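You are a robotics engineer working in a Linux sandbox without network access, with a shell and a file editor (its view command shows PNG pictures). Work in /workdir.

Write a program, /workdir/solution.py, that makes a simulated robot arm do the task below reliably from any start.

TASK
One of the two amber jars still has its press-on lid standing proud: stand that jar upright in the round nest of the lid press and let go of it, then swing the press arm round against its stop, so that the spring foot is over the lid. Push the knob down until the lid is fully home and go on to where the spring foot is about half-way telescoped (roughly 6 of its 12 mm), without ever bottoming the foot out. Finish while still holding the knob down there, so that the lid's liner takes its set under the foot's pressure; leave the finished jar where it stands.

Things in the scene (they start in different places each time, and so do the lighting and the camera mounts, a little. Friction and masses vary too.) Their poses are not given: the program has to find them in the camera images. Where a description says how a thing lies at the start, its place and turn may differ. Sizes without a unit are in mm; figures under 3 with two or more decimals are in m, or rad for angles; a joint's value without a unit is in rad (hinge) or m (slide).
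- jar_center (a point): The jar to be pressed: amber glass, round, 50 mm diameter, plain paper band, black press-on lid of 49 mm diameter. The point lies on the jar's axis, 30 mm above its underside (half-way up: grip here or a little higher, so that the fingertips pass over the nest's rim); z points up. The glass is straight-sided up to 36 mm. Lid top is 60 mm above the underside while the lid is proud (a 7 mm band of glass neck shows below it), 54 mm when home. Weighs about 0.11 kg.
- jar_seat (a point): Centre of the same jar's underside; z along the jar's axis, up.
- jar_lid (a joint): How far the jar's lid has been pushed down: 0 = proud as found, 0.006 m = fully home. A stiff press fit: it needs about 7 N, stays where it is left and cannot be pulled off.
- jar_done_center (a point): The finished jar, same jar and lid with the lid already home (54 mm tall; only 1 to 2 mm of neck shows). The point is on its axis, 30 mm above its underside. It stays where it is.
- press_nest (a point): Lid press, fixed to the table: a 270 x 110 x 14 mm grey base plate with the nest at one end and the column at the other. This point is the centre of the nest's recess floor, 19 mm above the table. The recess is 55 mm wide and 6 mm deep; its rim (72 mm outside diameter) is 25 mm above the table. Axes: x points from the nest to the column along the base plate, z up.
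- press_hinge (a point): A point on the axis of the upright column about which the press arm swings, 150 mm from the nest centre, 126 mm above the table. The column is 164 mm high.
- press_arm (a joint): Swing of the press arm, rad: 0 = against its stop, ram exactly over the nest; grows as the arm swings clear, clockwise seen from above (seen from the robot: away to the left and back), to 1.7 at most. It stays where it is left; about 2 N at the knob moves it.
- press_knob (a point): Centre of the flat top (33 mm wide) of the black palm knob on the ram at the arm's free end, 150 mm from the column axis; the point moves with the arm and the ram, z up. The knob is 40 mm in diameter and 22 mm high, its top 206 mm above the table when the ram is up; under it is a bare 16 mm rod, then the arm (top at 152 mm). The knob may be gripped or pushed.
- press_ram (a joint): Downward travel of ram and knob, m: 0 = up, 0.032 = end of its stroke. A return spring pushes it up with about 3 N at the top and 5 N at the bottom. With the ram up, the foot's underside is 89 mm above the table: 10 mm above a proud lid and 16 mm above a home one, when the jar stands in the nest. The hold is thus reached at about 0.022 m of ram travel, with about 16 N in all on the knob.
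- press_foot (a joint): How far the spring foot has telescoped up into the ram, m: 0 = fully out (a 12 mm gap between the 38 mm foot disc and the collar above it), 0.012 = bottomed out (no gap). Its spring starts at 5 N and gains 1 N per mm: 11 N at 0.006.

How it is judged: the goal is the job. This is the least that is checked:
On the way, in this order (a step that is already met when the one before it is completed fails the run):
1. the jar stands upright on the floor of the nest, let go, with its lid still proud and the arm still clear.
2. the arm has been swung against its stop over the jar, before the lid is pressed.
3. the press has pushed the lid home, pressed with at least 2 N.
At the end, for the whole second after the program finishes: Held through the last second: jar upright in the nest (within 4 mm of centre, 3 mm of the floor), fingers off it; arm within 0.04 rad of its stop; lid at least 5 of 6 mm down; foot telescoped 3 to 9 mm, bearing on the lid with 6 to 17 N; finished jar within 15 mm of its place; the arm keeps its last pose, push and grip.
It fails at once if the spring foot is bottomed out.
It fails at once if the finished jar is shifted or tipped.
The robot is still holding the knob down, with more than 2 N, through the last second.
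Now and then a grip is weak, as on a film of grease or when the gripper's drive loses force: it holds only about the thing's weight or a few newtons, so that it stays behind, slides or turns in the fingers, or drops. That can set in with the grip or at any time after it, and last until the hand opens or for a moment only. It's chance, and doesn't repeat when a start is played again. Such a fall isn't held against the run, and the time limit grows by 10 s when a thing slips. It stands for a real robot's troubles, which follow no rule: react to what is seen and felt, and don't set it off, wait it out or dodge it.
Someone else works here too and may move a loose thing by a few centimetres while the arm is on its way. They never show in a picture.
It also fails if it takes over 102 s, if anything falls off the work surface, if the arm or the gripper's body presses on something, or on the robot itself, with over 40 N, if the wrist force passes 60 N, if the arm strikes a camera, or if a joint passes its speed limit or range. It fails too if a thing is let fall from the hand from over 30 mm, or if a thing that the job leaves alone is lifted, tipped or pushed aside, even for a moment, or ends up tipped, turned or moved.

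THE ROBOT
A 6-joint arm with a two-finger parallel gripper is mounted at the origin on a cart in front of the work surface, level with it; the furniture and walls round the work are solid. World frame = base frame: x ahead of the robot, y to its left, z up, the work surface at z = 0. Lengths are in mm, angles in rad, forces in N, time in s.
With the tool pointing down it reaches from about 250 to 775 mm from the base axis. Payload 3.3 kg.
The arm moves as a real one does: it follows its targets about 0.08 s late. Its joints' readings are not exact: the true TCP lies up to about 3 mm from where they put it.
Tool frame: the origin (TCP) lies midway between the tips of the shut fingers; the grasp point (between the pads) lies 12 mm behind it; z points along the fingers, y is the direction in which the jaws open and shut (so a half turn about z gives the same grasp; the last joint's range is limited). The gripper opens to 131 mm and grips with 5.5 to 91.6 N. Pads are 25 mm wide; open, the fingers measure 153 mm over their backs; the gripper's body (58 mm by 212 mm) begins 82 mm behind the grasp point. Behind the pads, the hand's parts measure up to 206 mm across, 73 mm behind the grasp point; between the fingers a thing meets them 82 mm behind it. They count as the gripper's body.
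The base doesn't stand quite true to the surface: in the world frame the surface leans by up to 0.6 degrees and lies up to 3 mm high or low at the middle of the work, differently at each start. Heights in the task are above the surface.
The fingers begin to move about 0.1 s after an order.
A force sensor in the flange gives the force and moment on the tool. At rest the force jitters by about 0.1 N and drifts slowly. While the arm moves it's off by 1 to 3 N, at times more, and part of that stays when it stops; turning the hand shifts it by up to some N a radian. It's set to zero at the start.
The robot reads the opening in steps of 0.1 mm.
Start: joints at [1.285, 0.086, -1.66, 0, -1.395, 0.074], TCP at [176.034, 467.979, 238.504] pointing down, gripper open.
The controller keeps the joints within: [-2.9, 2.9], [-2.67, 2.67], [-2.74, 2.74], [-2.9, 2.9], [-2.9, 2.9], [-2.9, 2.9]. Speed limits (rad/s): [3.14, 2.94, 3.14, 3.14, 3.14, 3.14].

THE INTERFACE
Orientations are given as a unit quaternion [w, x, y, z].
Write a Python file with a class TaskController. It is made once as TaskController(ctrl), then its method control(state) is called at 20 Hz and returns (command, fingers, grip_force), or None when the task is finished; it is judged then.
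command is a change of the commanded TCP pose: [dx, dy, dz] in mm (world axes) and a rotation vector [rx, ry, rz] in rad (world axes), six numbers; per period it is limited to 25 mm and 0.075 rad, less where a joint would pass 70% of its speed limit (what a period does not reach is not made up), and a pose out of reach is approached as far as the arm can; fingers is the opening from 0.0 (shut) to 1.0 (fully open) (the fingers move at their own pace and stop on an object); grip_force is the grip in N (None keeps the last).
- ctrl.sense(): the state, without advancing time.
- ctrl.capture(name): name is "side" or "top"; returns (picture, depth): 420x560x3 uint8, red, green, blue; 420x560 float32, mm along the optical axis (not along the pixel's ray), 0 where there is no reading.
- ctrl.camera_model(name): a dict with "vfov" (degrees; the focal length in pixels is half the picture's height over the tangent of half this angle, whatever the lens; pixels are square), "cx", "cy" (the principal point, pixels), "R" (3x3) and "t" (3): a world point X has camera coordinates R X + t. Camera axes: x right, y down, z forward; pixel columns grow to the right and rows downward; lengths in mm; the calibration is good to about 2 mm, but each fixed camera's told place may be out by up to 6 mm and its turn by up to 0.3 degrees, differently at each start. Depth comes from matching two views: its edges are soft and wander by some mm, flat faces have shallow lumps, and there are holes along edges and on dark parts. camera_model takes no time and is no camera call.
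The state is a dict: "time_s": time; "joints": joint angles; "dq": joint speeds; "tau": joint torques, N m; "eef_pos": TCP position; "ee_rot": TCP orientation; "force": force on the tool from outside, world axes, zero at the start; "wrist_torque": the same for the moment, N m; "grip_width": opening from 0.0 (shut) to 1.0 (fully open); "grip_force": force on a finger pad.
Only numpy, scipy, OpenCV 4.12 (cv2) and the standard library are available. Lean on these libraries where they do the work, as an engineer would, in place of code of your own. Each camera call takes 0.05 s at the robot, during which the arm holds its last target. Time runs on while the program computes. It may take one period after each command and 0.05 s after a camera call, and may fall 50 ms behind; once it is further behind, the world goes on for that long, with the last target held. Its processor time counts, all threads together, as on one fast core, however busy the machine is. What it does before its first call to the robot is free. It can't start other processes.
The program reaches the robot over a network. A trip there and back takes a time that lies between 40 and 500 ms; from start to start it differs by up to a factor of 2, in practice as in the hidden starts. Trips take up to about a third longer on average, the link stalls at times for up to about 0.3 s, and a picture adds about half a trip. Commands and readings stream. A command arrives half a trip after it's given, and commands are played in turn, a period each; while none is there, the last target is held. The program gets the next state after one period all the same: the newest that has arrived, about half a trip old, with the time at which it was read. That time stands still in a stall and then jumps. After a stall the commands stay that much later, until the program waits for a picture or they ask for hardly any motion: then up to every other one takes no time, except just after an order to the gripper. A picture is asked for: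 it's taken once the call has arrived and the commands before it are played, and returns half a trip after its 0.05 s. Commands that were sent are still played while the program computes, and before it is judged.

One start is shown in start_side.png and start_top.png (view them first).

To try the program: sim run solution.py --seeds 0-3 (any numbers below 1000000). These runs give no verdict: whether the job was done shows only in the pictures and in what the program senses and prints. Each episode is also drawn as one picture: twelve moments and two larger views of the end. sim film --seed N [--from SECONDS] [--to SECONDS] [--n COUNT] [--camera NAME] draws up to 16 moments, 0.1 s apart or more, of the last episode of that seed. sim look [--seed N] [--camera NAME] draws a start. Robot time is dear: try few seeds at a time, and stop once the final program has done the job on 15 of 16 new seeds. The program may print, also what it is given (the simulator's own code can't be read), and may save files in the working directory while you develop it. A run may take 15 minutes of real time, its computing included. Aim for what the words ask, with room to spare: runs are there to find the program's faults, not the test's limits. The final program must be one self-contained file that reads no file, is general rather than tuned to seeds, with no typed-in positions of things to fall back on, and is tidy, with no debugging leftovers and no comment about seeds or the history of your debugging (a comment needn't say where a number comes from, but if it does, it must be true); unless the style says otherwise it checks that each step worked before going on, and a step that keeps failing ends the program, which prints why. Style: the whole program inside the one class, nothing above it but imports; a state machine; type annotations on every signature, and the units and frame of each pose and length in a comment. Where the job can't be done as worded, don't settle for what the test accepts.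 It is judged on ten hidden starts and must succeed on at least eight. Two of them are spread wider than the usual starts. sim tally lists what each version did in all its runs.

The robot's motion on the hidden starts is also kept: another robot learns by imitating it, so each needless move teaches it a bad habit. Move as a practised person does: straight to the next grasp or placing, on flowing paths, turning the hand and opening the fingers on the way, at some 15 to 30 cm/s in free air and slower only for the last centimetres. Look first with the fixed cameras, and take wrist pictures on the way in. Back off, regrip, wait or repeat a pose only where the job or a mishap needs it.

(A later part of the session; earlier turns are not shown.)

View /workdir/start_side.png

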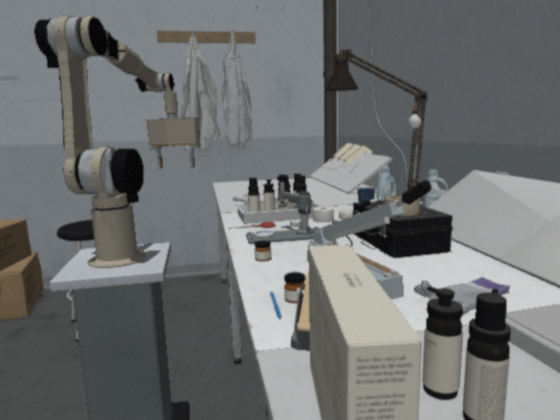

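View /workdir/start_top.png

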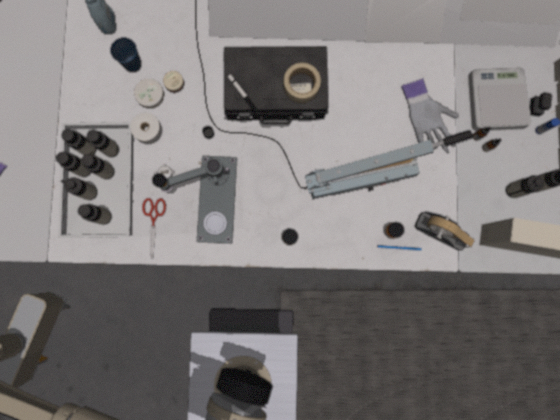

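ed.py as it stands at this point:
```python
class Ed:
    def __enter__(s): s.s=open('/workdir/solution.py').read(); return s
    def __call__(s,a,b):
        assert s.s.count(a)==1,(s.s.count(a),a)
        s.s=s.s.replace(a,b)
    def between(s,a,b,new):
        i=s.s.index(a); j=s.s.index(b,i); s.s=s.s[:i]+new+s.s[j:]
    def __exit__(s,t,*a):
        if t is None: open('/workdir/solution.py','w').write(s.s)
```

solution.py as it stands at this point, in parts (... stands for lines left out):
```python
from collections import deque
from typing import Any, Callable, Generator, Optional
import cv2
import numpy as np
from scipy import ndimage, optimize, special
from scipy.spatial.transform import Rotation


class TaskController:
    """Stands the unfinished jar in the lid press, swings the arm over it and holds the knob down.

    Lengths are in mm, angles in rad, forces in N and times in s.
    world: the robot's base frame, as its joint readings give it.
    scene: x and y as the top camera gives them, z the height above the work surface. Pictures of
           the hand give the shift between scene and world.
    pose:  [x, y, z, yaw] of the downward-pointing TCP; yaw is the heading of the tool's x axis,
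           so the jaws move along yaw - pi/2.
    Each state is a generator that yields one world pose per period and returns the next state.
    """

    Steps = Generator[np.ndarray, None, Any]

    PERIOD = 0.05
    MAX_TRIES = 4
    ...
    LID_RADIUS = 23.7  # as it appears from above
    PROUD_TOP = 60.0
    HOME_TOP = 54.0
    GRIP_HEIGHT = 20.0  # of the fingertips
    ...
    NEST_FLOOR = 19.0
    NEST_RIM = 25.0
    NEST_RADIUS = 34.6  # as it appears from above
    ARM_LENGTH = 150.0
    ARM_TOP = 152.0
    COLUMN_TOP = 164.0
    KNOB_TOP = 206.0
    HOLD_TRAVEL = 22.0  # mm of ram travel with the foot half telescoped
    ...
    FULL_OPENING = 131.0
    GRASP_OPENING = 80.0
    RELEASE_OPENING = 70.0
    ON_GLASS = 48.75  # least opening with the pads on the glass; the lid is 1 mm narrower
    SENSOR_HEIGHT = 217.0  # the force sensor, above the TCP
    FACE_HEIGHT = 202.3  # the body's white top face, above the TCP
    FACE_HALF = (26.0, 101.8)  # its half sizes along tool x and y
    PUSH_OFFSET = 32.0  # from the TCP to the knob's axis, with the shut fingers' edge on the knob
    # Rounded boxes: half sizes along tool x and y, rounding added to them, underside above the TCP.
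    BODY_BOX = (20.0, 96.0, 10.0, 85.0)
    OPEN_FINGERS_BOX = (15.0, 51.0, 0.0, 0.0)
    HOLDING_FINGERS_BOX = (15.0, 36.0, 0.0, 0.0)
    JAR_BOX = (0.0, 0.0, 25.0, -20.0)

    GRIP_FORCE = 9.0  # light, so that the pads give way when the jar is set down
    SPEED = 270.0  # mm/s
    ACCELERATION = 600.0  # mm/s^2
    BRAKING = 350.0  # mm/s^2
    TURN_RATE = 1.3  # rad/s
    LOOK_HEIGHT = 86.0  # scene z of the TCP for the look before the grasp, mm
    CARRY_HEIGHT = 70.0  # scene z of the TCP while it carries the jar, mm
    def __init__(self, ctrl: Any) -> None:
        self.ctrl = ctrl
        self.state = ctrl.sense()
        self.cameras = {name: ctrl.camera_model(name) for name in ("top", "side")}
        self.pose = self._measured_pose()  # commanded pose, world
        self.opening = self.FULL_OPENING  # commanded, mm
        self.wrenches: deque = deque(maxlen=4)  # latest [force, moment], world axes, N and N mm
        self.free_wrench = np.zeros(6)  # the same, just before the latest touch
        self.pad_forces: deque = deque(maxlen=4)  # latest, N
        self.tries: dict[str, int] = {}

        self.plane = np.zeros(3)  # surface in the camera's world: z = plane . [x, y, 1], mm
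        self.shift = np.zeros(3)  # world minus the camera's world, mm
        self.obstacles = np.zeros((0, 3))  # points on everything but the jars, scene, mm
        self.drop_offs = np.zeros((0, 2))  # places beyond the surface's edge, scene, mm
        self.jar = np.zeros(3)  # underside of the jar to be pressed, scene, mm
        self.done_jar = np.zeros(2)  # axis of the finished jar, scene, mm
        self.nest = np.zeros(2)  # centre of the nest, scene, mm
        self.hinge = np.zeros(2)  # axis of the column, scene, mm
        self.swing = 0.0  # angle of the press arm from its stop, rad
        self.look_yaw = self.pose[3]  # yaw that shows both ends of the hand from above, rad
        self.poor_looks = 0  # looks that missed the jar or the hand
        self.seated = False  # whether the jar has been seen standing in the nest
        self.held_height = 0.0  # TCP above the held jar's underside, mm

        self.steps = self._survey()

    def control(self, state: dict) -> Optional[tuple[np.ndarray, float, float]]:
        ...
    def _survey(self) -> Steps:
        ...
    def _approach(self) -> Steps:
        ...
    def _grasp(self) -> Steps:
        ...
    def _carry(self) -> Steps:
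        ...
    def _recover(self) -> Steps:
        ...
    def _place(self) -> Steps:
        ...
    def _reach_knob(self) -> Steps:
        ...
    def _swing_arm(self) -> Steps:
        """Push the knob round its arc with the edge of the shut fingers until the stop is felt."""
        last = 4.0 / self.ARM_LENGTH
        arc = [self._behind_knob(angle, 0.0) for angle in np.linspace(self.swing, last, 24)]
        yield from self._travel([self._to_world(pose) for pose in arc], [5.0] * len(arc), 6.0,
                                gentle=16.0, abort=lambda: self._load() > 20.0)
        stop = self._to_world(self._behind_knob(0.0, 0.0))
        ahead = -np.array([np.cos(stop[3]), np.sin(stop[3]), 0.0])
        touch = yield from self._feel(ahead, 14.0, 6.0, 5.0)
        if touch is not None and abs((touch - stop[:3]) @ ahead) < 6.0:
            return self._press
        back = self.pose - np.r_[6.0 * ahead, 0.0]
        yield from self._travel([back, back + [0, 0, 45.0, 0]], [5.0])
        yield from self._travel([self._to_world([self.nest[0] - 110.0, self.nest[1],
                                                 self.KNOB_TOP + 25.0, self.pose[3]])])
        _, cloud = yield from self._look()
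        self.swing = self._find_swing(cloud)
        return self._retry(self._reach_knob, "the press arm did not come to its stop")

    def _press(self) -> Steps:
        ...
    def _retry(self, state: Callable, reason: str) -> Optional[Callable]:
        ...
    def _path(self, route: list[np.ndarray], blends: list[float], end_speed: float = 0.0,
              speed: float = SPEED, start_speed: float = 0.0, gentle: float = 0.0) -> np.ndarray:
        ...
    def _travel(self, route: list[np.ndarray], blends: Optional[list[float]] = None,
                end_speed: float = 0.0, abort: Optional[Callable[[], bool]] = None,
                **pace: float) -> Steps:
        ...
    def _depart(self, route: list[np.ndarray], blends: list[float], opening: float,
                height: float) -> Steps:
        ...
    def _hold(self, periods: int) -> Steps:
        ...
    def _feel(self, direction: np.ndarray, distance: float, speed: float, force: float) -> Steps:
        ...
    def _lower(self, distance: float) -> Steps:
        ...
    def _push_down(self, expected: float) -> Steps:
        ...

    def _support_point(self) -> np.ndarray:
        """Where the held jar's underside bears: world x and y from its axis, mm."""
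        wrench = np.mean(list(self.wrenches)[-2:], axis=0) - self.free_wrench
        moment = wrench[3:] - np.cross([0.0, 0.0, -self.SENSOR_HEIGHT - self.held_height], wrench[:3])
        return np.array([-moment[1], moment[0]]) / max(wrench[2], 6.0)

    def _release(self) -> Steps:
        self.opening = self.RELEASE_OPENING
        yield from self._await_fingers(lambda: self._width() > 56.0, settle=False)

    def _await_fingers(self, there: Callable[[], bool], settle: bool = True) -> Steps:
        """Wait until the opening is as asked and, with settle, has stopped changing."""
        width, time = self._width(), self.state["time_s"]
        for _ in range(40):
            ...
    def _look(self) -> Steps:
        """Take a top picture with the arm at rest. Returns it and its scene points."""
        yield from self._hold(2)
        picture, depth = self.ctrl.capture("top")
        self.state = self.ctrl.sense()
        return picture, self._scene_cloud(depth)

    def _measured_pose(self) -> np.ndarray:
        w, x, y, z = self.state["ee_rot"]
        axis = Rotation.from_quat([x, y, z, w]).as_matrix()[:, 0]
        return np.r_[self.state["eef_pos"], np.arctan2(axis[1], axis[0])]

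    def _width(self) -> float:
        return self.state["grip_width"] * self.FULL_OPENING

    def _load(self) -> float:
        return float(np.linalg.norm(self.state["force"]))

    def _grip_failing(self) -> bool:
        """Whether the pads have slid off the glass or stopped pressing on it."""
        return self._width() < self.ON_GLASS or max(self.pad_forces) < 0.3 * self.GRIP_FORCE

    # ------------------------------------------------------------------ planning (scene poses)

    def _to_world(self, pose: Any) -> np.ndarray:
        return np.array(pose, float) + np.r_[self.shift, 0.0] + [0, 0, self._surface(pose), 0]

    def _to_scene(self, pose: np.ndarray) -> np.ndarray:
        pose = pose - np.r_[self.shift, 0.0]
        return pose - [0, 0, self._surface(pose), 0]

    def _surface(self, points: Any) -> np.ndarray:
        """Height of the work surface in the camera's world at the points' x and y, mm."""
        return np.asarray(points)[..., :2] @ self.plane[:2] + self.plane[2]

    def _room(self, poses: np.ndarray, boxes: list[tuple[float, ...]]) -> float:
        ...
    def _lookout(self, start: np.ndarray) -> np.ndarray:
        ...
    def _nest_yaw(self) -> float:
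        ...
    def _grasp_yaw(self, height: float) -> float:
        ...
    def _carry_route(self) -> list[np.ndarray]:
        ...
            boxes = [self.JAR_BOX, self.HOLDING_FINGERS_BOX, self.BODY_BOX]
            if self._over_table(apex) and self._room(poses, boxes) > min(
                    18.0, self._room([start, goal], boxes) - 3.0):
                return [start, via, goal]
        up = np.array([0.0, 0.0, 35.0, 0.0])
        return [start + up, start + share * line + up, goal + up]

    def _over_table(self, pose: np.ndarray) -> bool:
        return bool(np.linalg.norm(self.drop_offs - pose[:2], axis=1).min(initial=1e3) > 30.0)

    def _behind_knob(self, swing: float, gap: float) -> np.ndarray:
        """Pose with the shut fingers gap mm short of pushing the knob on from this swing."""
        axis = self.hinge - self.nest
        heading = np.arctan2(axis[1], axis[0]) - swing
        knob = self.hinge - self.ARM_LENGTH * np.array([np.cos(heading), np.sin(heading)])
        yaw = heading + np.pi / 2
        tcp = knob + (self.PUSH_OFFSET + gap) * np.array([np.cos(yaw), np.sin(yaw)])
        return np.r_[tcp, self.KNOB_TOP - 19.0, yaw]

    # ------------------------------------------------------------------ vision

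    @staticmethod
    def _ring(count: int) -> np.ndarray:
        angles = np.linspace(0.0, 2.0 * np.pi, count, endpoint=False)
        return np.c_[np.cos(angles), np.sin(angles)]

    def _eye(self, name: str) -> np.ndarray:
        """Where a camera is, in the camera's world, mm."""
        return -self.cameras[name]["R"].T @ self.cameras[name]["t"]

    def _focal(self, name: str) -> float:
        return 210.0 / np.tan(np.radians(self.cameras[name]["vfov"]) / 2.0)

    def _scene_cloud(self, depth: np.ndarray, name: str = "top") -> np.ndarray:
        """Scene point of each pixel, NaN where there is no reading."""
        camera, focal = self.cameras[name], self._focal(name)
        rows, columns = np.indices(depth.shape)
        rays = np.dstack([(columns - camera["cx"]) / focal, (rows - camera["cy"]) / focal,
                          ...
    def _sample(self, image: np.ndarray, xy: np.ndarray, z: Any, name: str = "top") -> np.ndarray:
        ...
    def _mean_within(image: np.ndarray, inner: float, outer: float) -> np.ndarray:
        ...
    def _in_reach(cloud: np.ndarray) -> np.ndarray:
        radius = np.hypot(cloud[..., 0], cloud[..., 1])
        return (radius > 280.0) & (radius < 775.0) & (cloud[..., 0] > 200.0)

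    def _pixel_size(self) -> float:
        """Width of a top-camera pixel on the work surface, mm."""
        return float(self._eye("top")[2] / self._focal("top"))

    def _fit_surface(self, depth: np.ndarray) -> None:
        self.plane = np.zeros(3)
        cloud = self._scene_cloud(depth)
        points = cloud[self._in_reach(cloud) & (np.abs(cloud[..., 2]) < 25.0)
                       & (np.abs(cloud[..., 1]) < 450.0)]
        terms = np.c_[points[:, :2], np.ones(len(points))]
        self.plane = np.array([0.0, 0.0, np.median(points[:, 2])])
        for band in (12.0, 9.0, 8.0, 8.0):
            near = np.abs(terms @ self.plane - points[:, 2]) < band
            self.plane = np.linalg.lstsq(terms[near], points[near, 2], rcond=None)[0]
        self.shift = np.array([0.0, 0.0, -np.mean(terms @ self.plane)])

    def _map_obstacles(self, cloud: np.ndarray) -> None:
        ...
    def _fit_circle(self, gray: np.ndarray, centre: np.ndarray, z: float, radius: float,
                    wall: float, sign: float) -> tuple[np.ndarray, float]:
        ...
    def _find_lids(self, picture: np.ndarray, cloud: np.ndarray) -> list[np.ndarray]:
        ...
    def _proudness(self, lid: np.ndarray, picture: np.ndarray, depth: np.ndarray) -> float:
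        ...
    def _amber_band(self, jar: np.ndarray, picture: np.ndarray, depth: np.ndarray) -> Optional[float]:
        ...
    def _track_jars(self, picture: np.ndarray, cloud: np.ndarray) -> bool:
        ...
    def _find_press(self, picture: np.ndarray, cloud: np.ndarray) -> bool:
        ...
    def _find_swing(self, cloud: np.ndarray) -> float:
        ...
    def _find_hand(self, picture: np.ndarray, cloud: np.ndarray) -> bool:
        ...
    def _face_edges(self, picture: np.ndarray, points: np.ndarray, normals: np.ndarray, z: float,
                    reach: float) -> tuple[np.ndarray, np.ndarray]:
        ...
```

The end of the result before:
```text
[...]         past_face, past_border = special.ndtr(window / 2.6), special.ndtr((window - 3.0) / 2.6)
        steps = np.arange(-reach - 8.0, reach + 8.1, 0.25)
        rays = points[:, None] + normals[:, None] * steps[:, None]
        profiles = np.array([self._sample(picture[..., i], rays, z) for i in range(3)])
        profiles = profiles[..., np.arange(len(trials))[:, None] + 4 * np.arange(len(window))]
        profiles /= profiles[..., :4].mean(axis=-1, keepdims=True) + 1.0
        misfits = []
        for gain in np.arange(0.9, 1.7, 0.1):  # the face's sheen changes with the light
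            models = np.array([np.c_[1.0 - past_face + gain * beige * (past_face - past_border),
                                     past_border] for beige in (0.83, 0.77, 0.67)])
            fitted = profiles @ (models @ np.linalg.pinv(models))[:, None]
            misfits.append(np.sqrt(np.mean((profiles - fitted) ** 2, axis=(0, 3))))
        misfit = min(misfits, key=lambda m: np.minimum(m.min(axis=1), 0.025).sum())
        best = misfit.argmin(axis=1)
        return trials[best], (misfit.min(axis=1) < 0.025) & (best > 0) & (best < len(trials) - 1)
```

```bash
cd /workdir; python3 - <<'E'
from ed import Ed
with Ed() as r:
    r("abs((touch - stop[:3]) @ ahead) < 6.0","(touch - stop[:3]) @ ahead > -6.0")
    r("GRIP_FORCE = 9.0  # light, so that the pads give way when the jar is set down","GRIP_FORCE = 9.0  # N")
    r("""    scene: x and y as the top camera gives them, z the height above the work surface. Pictures of
           the hand give the shift between scene and world.
""","""    told:  the same frame as the top camera's calibration gives it, some mm out. A picture of the
           hand gives the shift between the two.
    scene: told x and y, with z the height above the work surface.
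""")
    r("surface in the camera's world: z","work surface, told: z")
    r("world minus the camera's world","world minus told")
    r("Height of the work surface in the camera's world at the points' x and y, mm.","Told height (mm) of the work surface at the points' x and y.")
    r("Where a camera is, in the camera's world, mm.","A camera's told position, mm.")
    r("    def _measured_pose(self) -> np.ndarray:\n",'    def _measured_pose(self) -> np.ndarray:\n        """The world pose in the latest reading."""\n')
    r("    def _width(self) -> float:\n",'    def _width(self) -> float:\n        """The opening in the latest reading, mm."""\n')
    r("    def _load(self) -> float:\n",'    def _load(self) -> float:\n        """Size of the force on the hand, N."""\n')
    r("    def _to_world(self, pose: Any) -> np.ndarray:\n",'    def _to_world(self, pose: Any) -> np.ndarray:\n        """The world pose of a scene pose."""\n')
    r("    def _to_scene(self, pose: np.ndarray) -> np.ndarray:\n",'    def _to_scene(self, pose: np.ndarray) -> np.ndarray:\n        """The scene pose of a world pose."""\n')
    r("    def _over_table(self, pose: np.ndarray) -> bool:\n",'    def _over_table(self, pose: np.ndarray) -> bool:\n        """Whether a jar that fell at this scene pose would land on the work surface."""\n')
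    r("    def _fit_surface(self, depth: np.ndarray) -> None:\n",'    def _fit_surface(self, depth: np.ndarray) -> None:\n        """Fit the surface\'s plane; until the hand is seen, take it to lie at world height 0."""\n')
    r("    def _focal(self, name: str) -> float:\n",'    def _focal(self, name: str) -> float:\n        """A camera\'s focal length, pixels."""\n')
    r("    def _ring(count: int) -> np.ndarray:\n",'    def _ring(count: int) -> np.ndarray:\n        """Unit vectors spread evenly round a circle."""\n')
    r("    def _release(self) -> Steps:\n",'    def _release(self) -> Steps:\n        """Open the fingers and wait until they are off the jar."""\n')
E
sed -n '/def _press/,/def _ring/p' solution.py; awk 'length>104' solution.py; python3 - <<'E'
import pickle,numpy as np
for tag,t,j in(('51938',3.9,(443,-390)),('65075',3.3,(492,-157)),('56708',3.9,(515,-370)),('49373',2.7,(556,-36)),('66781',2.8,(420,-228))):
    L=pickle.load(open('/workdir/data/r_%s.pkl'%tag,'rb'))['log']; l=min(L,key=lambda l:abs(l[1]['time_s']-t)); print(np.linalg.norm(l[1]['eef_pos']-[*j,30]).round())
E
```

```bash
cd /workdir; sim run solution.py --seeds 100-107
```

```text
    def _press(self) -> Steps:
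        """Step up onto the knob and push it down by the holding travel from where it is met."""
        yaw = self.pose[3]
        top = self._to_world([*self.nest, self.KNOB_TOP, yaw])
        above, near = top + [0, 0, 14.0, 0], top + [0, 0, 5.0, 0]
        if self.pose[2] < top[2]:
            back = self.pose + [7.0 * np.cos(yaw), 7.0 * np.sin(yaw), 2.0, 0.0]
            yield from self._travel([back, np.r_[back[:2], above[2:]], above, near],
                                    [3.0, 10.0, 10.0], 16.0, gentle=8.0)
        else:
            yield from self._travel([near], end_speed=16.0)
        travel, force = yield from self._push_down(top[2])
        if 13.0 < force < 19.5 and abs(travel - self.HOLD_TRAVEL) < 2.0:
            print(f"Done: holding the knob {travel:.1f} mm down with {force:.1f} N.")
            return None
        yield from self._travel([above])
        return self._retry(self._press, "the knob did not give the travel and force expected")

    def _retry(self, state: Callable, reason: str) -> Optional[Callable]:
        """Return the state to try again, or None, which ends the program, after too many tries."""
        self.tries[reason] = self.tries.get(reason, 0) + 1
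        if self.tries[reason] >= self.MAX_TRIES:
            print(f"Giving up: {reason}.")
            return None
        print(f"Trying again: {reason}.")
        return state

    # ------------------------------------------------------------------ motion and touch

    def _path(self, route: list[np.ndarray], blends: list[float], end_speed: float = 0.0,
              speed: float = SPEED, start_speed: float = 0.0, gentle: float = 0.0) -> np.ndarray:
        """One world pose per period along a route of world poses.

        Corners are rounded from blends mm away, and the first gentle mm are taken slowly.
        """
        corners = [self.pose, *route]
        curve = [self.pose]
        u = np.linspace(0.0, 1.0, 20)[:, None]
        for before, corner, after, blend in zip(corners, corners[1:], corners[2:], blends):
            first, last = (corner + (end - corner) * min(
                0.5, blend / max(np.linalg.norm((end - corner)[:3]), 1e-6)) for end in (before, after))
            curve.extend((1 - u) ** 2 * first + 2 * u * (1 - u) * corner + u ** 2 * last)
        curve = np.array([*curve, corners[-1]])
        lever = np.array([1.0, 1.0, 1.0, 20.0])  # lets a pure turn count as some distance
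        along = np.r_[0.0, np.cumsum(np.linalg.norm(np.diff(curve, axis=0) * lever, axis=1))]
        if along[-1] < 0.05:
            return curve[-1:]
        s, step = np.linspace(0.0, along[-1], max(8, int(along[-1])), retstep=True)
        poses = np.column_stack([np.interp(s, along, column) for column in curve.T])
        heading = np.gradient(poses, step, axis=0)
        bend = np.linalg.norm(np.gradient(heading[:, :3], step, axis=0), axis=1)
        bend = ndimage.uniform_filter1d(bend, 5, mode="nearest")
        limit = np.minimum(np.sqrt(1.5 * self.ACCELERATION / np.maximum(bend, 1e-9)),
                           self.TURN_RATE / np.maximum(np.abs(heading[:, 3]), 1e-9))
        limit = np.minimum(limit, np.where(s < gentle, 50.0, speed)) ** 2
        limit[0], limit[-1] = start_speed ** 2, end_speed ** 2
        gain, loss = 2.0 * self.ACCELERATION * s, 2.0 * self.BRAKING * s
        limit = np.minimum.accumulate(limit - gain) + gain
        limit = np.minimum.accumulate((limit + loss)[::-1])[::-1] - loss
        pace = np.sqrt(np.maximum(limit, 0.0))
        clock = np.r_[0.0, np.cumsum(2.0 * step / (pace[1:] + pace[:-1]))]
        ticks = np.linspace(0.0, clock[-1], int(np.ceil(clock[-1] / self.PERIOD)) + 1)[1:]
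        return np.column_stack([np.interp(ticks, clock, column) for column in poses.T])

    def _travel(self, route: list[np.ndarray], blends: Optional[list[float]] = None,
                end_speed: float = 0.0, abort: Optional[Callable[[], bool]] = None,
                **pace: float) -> Steps:
        """Follow a route of world poses. Brakes and returns False if abort turns true."""
        move = np.zeros(4)
        for pose in self._path(route, blends or [], end_speed, **pace):
            if abort and abort():
                for share in (0.6, 0.3):
                    yield self.pose + share * move
                return False
            move = pose - self.pose
            yield pose
        return True

    def _depart(self, route: list[np.ndarray], blends: list[float], opening: float,
                height: float) -> Steps:
        """Follow a route of scene poses, setting the opening (mm) once above a scene height."""
        for pose in self._path([self._to_world(pose) for pose in route], blends):
            if self._to_scene(pose)[2] > height:
                self.opening = opening
            yield pose

    def _hold(self, periods: int) -> Steps:
        for _ in range(periods):
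            yield self.pose

    def _feel(self, direction: np.ndarray, distance: float, speed: float, force: float) -> Steps:
        """Creep along a world direction until it pushes back with the given force.

        Returns the TCP's world position at the touch, or None after distance mm without one.
        The target is never far ahead of the readings, which bounds the force on a rigid contact
        however late they come.
        """
        lead = 0.6 + 0.3 * speed
        start = self.pose[:3].copy()
        free: deque = deque([np.mean(self.wrenches, axis=0)], maxlen=8)
        idle = 0
        while idle < 20:
            position = np.asarray(self.state["eef_pos"])
            self.free_wrench = np.median(free, axis=0)
            push = (self.free_wrench - self.wrenches[-1])[:3] @ direction
            if push > force:
                return position
            if push < 0.5 * force:
                free.append(self.wrenches[-1])
            step = min(speed * self.PERIOD, distance - (self.pose[:3] - start) @ direction,
                       lead - (self.pose[:3] - position) @ direction)
            idle = idle + 1 if step < 0.01 else 0
            yield self.pose + np.r_[max(step, 0.0) * direction, 0.0]
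        return None

    def _lower(self, distance: float) -> Steps:
        """Lower the jar until it stands; one held by its lid very gently, to keep the lid proud."""
        speed, force = (10.0, 3.5) if self._width() > self.ON_GLASS else (4.0, 2.5)
        return (yield from self._feel(np.array([0.0, 0.0, -1.0]), distance, speed, force))

    def _push_down(self, expected: float) -> Steps:
        """Push the knob, expected at this world height (mm), down by the holding travel.

        The knob's true height is where the force steps up by the return spring's preload. The
        travel is taken from the readings, as the arm gives under load, and the push stops early
        at a force that would come near bottoming the foot. Returns the travel and the force.
        """
        tops = expected + np.arange(-8.0, 8.0, 0.1)
        top, free, trace = expected, 0.0, []
        for _ in range(160):
            z, force = self.state["eef_pos"][2], self.state["force"][2]
            if top - z < 7.0:
                trace.append((z, force))
                heights, forces = np.array(trace).T
                rest = forces - 3.4 * (heights < tops[:, None])
                best = np.argmin(rest.var(axis=1) * len(trace) + 0.02 * (tops - expected) ** 2)
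                top, free = tops[best], rest[best].mean()
            goal = top - self.HOLD_TRAVEL
            if z - goal < 0.8 or force - free > 18.5:
                break
            step = min(0.8, 0.08 * (z - goal) + 0.03, self.pose[2] - goal + 2.8)
            yield self.pose - [0.0, 0.0, step, 0.0]
        yield from self._hold(8)
        return top - self.state["eef_pos"][2], np.mean(self.wrenches, axis=0)[2] - free

    def _support_point(self) -> np.ndarray:
        """Where the held jar's underside bears: world x and y from its axis, mm."""
        wrench = np.mean(list(self.wrenches)[-2:], axis=0) - self.free_wrench
        moment = wrench[3:] - np.cross([0.0, 0.0, -self.SENSOR_HEIGHT - self.held_height], wrench[:3])
        return np.array([-moment[1], moment[0]]) / max(wrench[2], 6.0)

    def _release(self) -> Steps:
        """Open the fingers and wait until they are off the jar."""
        self.opening = self.RELEASE_OPENING
        yield from self._await_fingers(lambda: self._width() > 56.0, settle=False)

    def _await_fingers(self, there: Callable[[], bool], settle: bool = True) -> Steps:
        """Wait until the opening is as asked and, with settle, has stopped changing."""
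        width, time = self._width(), self.state["time_s"]
        for _ in range(40):
            yield self.pose
            if self.state["time_s"] > time:
                if there() and (not settle or abs(self._width() - width) < 0.15):
                    return
                width, time = self._width(), self.state["time_s"]

    def _look(self) -> Steps:
        """Take a top picture with the arm at rest. Returns it and its scene points."""
        yield from self._hold(2)
        picture, depth = self.ctrl.capture("top")
        self.state = self.ctrl.sense()
        return picture, self._scene_cloud(depth)

    def _measured_pose(self) -> np.ndarray:
        """The world pose in the latest reading."""
        w, x, y, z = self.state["ee_rot"]
        axis = Rotation.from_quat([x, y, z, w]).as_matrix()[:, 0]
        return np.r_[self.state["eef_pos"], np.arctan2(axis[1], axis[0])]

    def _width(self) -> float:
        """The opening in the latest reading, mm."""
        return self.state["grip_width"] * self.FULL_OPENING

    def _load(self) -> float:
        """Size of the force on the hand, N."""
        return float(np.linalg.norm(self.state["force"]))

    def _grip_failing(self) -> bool:
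        """Whether the pads have slid off the glass or stopped pressing on it."""
        return self._width() < self.ON_GLASS or max(self.pad_forces) < 0.3 * self.GRIP_FORCE

    # ------------------------------------------------------------------ planning (scene poses)

    def _to_world(self, pose: Any) -> np.ndarray:
        """The world pose of a scene pose."""
        return np.array(pose, float) + np.r_[self.shift, 0.0] + [0, 0, self._surface(pose), 0]

    def _to_scene(self, pose: np.ndarray) -> np.ndarray:
        """The scene pose of a world pose."""
        pose = pose - np.r_[self.shift, 0.0]
        return pose - [0, 0, self._surface(pose), 0]

    def _surface(self, points: Any) -> np.ndarray:
        """Told height (mm) of the work surface at the points' x and y."""
        return np.asarray(points)[..., :2] @ self.plane[:2] + self.plane[2]

    def _room(self, poses: np.ndarray, boxes: list[tuple[float, ...]]) -> float:
        """Least sideways gap (mm) between the hand's boxes at the poses and what stands round."""
        lid = self.done_jar + 25.0 * self._ring(24)
        points = np.vstack([self.obstacles, np.c_[lid, np.full(len(lid), self.HOME_TOP)]])
        gap = 100.0
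        for pose in poses:
            offset = points[:, :2] - pose[:2]
            c, s = np.cos(pose[3]), np.sin(pose[3])
            local = np.abs(offset @ [[c, -s], [s, c]])
            for half_x, half_y, rounding, underside in boxes:
                outside = local[points[:, 2] > pose[2] + underside - 10.0] - [half_x, half_y]
                if len(outside):
                    gap = min(gap, np.linalg.norm(np.maximum(outside, 0.0), axis=1).min() - rounding)
        return gap

    def _lookout(self, start: np.ndarray) -> np.ndarray:
        """The pose beside the jar, with room on the way from start, that just leaves it in view."""
        eye = self._eye("top")
        sight = self.jar[:2] + (eye[:2] - self.jar[:2]) * 350.0 / eye[2]  # at the wrist's height
        pose = np.r_[sight + [-10.0, 62.0], self.LOOK_HEIGHT + self.jar[2], self.look_yaw]
        pose += self.poor_looks * np.array([-30.0, 50.0, 10.0, 0.1])
        while pose[0] > 280.0 and self._room(np.linspace(pose, 0.6 * pose + 0.4 * start, 5),
                                             [self.BODY_BOX, self.OPEN_FINGERS_BOX]) < 20.0:
            pose[0] -= 15.0
        return pose

    def _nest_yaw(self) -> float:
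        """Yaw that keeps the hand's body clear of both the column and the swung-out arm."""
        axis = self.hinge - self.nest
        return float(np.arctan2(axis[1], axis[0]) + np.pi / 4)

    def _grasp_yaw(self, height: float) -> float:
        """The yaw that needs least turning among those that leave room at the grasp."""
        ideal = 0.5 * (self.pose[3] + self._nest_yaw())
        yaws = ideal + np.radians(np.arange(-120.0, 60.0, 10.0))  # within the last joint's range
        room = [self._room([np.r_[self.jar[:2], height, yaw]], [self.BODY_BOX, self.OPEN_FINGERS_BOX])
                for yaw in yaws]
        return float(yaws[np.argmax(np.minimum(room, 22.0) - 4.0 * np.abs(yaws - ideal))])

    def _carry_route(self) -> list[np.ndarray]:
        """The straightest low route to the nest that has room; failing that, one over the top."""
        start = self._to_scene(self.pose)
        start[2] = max(self.CARRY_HEIGHT, start[2] + 30.0)
        goal = np.r_[self.nest, self.CARRY_HEIGHT, self._nest_yaw()]
        line = goal - start
        length = max(np.linalg.norm(line[:2]), 1.0)
        across = np.array([line[1], -line[0], 0.0, 0.0]) / length
        share = np.clip((self.done_jar - start[:2]) @ line[:2] / length ** 2, 0.15, 0.85)
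        for bulge in sorted(np.arange(-120.0, 121.0, 20.0), key=abs):
            via = start + share * line + bulge * across
            first, last = (via + (end - via) * min(0.5, 90.0 / max(np.linalg.norm(end - via), 1.0))
                           for end in (start, goal))
            apex = 0.25 * first + 0.5 * via + 0.25 * last
            poses = np.vstack([np.linspace(a, b, 5) for a, b in
                               ((start, first), (first, apex), (apex, last), (last, goal))])
            boxes = [self.JAR_BOX, self.HOLDING_FINGERS_BOX, self.BODY_BOX]
            if self._over_table(apex) and self._room(poses, boxes) > min(
                    18.0, self._room([start, goal], boxes) - 3.0):
                return [start, via, goal]
        up = np.array([0.0, 0.0, 35.0, 0.0])
        return [start + up, start + share * line + up, goal + up]

    def _over_table(self, pose: np.ndarray) -> bool:
        """Whether a jar that fell at this scene pose would land on the work surface."""
        return bool(np.linalg.norm(self.drop_offs - pose[:2], axis=1).min(initial=1e3) > 30.0)

    def _behind_knob(self, swing: float, gap: float) -> np.ndarray:
        """Pose with the shut fingers gap mm short of pushing the knob on from this swing."""
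        axis = self.hinge - self.nest
        heading = np.arctan2(axis[1], axis[0]) - swing
        knob = self.hinge - self.ARM_LENGTH * np.array([np.cos(heading), np.sin(heading)])
        yaw = heading + np.pi / 2
        tcp = knob + (self.PUSH_OFFSET + gap) * np.array([np.cos(yaw), np.sin(yaw)])
        return np.r_[tcp, self.KNOB_TOP - 19.0, yaw]

    # ------------------------------------------------------------------ vision

    @staticmethod
    def _ring(count: int) -> np.ndarray:
191.0
178.0
182.0
243.0
284.0
```

```text
seed 100: ran (20.29 s, 0.47 s of it while the program computed)
  peaks (forces smoothed over 0.04 s; joint_speed as a share of its limit): {'wrist_N': 19.0, 'joint_speed': 0.46}
  printed:
    Done: holding the knob 21.8 mm down with 16.7 N.
seed 101: ran (21.77 s, 0.23 s of it while the program computed)
  peaks (forces smoothed over 0.04 s; joint_speed as a share of its limit): {'wrist_N': 19.72, 'joint_speed': 0.49}
  printed:
    Done: holding the knob 22.0 mm down with 15.9 N.
seed 102: ran (23.44 s, 0.24 s of it while the program computed)
  peaks (forces smoothed over 0.04 s; joint_speed as a share of its limit): {'wrist_N': 20.95, 'joint_speed': 0.46}; upsets: ['jar was moved 26 mm at 3.5 s']
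  printed:
    Done: holding the knob 22.5 mm down with 16.6 N.
seed 103: ran (22.69 s, 0.56 s of it while the program computed)
  peaks (forces smoothed over 0.04 s; joint_speed as a share of its limit): {'wrist_N': 17.5, 'joint_speed': 0.5}; upsets: ['jar was moved 18 mm at 3.8 s']
  printed:
    Done: holding the knob 23.0 mm down with 16.6 N.
seed 104: ran (19.82 s, 0.39 s of it while the program computed)
  peaks (forces smoothed over 0.04 s; joint_speed as a share of its limit): {'wrist_N': 19.21, 'joint_speed': 0.46}
  printed:
    Done: holding the knob 22.0 mm down with 16.4 N.
seed 105: ran (20.95 s, 0.53 s of it while the program computed)
  peaks (forces smoothed over 0.04 s; joint_speed as a share of its limit): {'wrist_N': 19.16, 'joint_speed': 0.45}; upsets: ['jar was moved 29 mm at 2.9 s']
  printed:
    Done: holding the knob 22.3 mm down with 16.3 N.
seed 106: ran (23.2 s, 0.35 s of it while the program computed)
  peaks (forces smoothed over 0.04 s; joint_speed as a share of its limit): {'wrist_N': 17.76, 'joint_speed': 0.45}
  printed:
    Done: holding the knob 22.8 mm down with 16.8 N.
seed 107: ran (20.44 s, 0.55 s of it while the program computed)
  peaks (forces smoothed over 0.04 s; joint_speed as a share of its limit): {'wrist_N': 21.33, 'joint_speed': 0.47}
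  printed:
    Done: holding the knob 21.7 mm down with 15.7 N.
seed 100 drawn, picture: /workdir/pics/film_36_100.png
seed 101 drawn, picture: /workdir/pics/film_36_101.png
seed 102 drawn, picture: /workdir/pics/film_36_102.png
seed 103 drawn, picture: /workdir/pics/film_36_103.png
seed 104 drawn, picture: /workdir/pics/film_36_104.png
seed 105 drawn, picture: /workdir/pics/film_36_105.png
seed 106 drawn, picture: /workdir/pics/film_36_106.png
seed 107 drawn, picture: /workdir/pics/film_36_107.png
8 run
```

View /workdir/pics/film_36_102.png

```bash
cd /workdir; sim film --seed 106 --from 4 --to 19 --n 12 --camera top; sim tally
```

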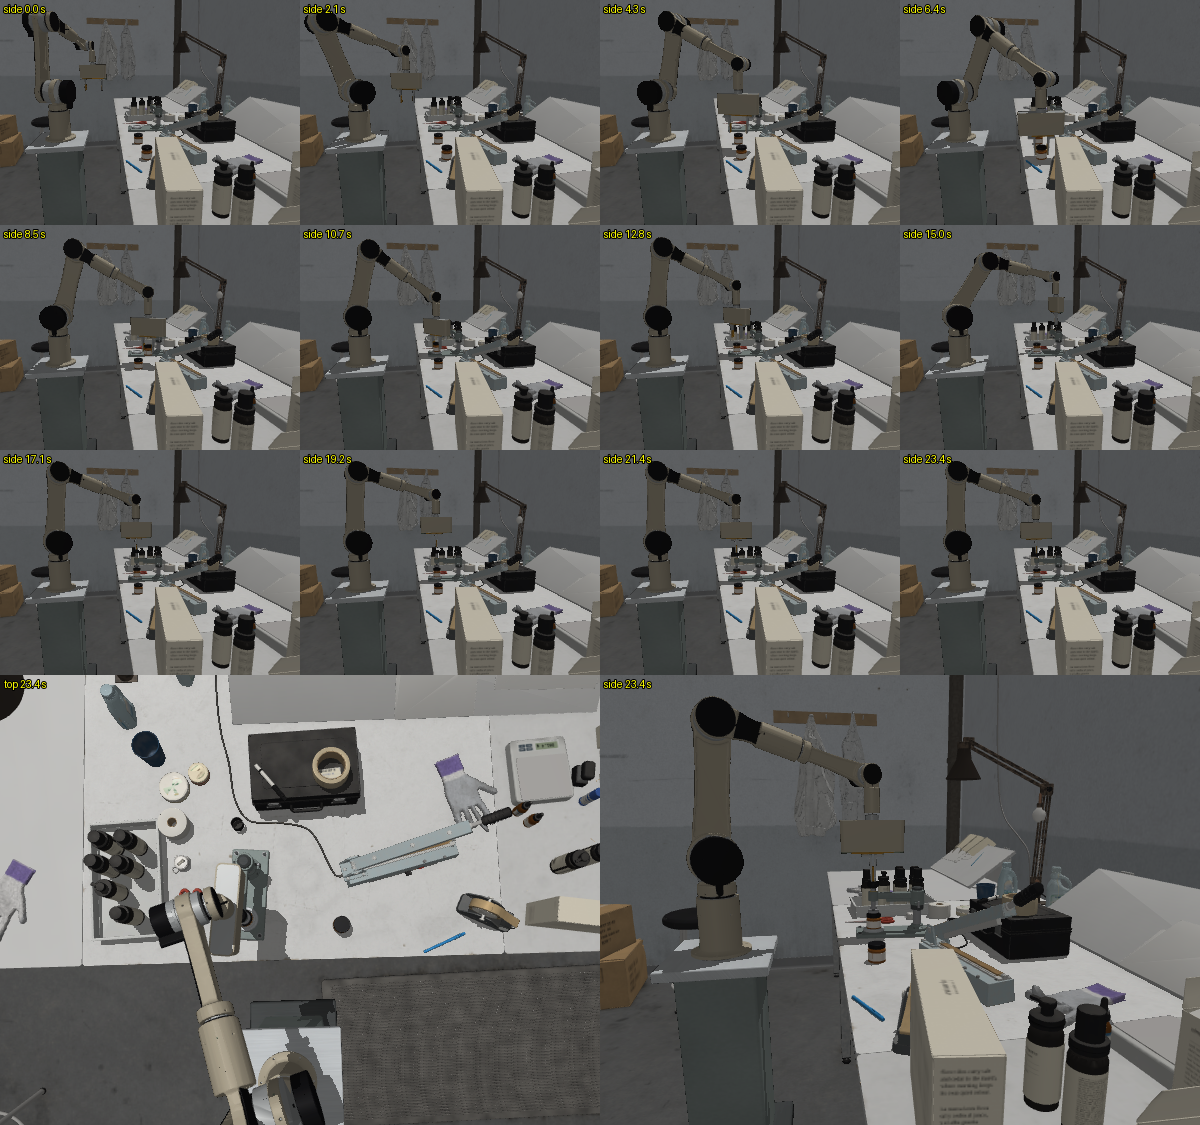

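```text
picture: /workdir/pics/part_2_106.png
versions 1-1: 8 runs
version 2, ex1.py: 1 runs, on seeds 3; peak wrist force 56 N, highest fall 0 mm, largest shift of a thing to be left alone 0 mm
version 3, dev.py: 1 runs, on seeds 0; peak wrist force 17 N, highest fall 0 mm, largest shift of a thing to be left alone 0 mm
version 4, dev.py: 4 runs, on seeds 1-4; peak wrist force 21 N, highest fall 0 mm, largest shift of a thing to be left alone 0 mm
version 5, dev.py: 4 runs, on seeds 2,5-7; peak wrist force 20 N, highest fall 0 mm, largest shift of a thing to be left alone 0 mm
version 6, dev.py: 3 runs, on seeds 8-10; peak wrist force 19 N, highest fall 0 mm, largest shift of a thing to be left alone 0 mm
version 7, dev.py: 1 runs, on seeds 11; peak wrist force 18 N, highest fall 0 mm, largest shift of a thing to be left alone 0 mm
version 8, dev.py: 1 runs, on seeds 12; peak wrist force 18 N, highest fall 0 mm, largest shift of a thing to be left alone 0 mm
version 9, dev.py: 1 runs, on seeds 13; peak wrist force 18 N, highest fall 0 mm, largest shift of a thing to be left alone 0 mm
version 10, dev.py: 1 runs, on seeds 14; peak wrist force 19 N, highest fall 33 mm, largest shift of a thing to be left alone 0 mm
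version 11, dev.py: 1 runs, on seeds 15; peak wrist force 17 N, highest fall 0 mm, largest shift of a thing to be left alone 0 mm
version 12, dev.py: 2 runs, on seeds 11,16; peak wrist force 18 N, highest fall 0 mm, largest shift of a thing to be left alone 0 mm
version 13, solution.py as it stands: 8 runs, on seeds 100-107; peak wrist force 21 N, highest fall 0 mm, largest shift of a thing to be left alone 0 mm
```

View /workdir/pics/part_2_106.png

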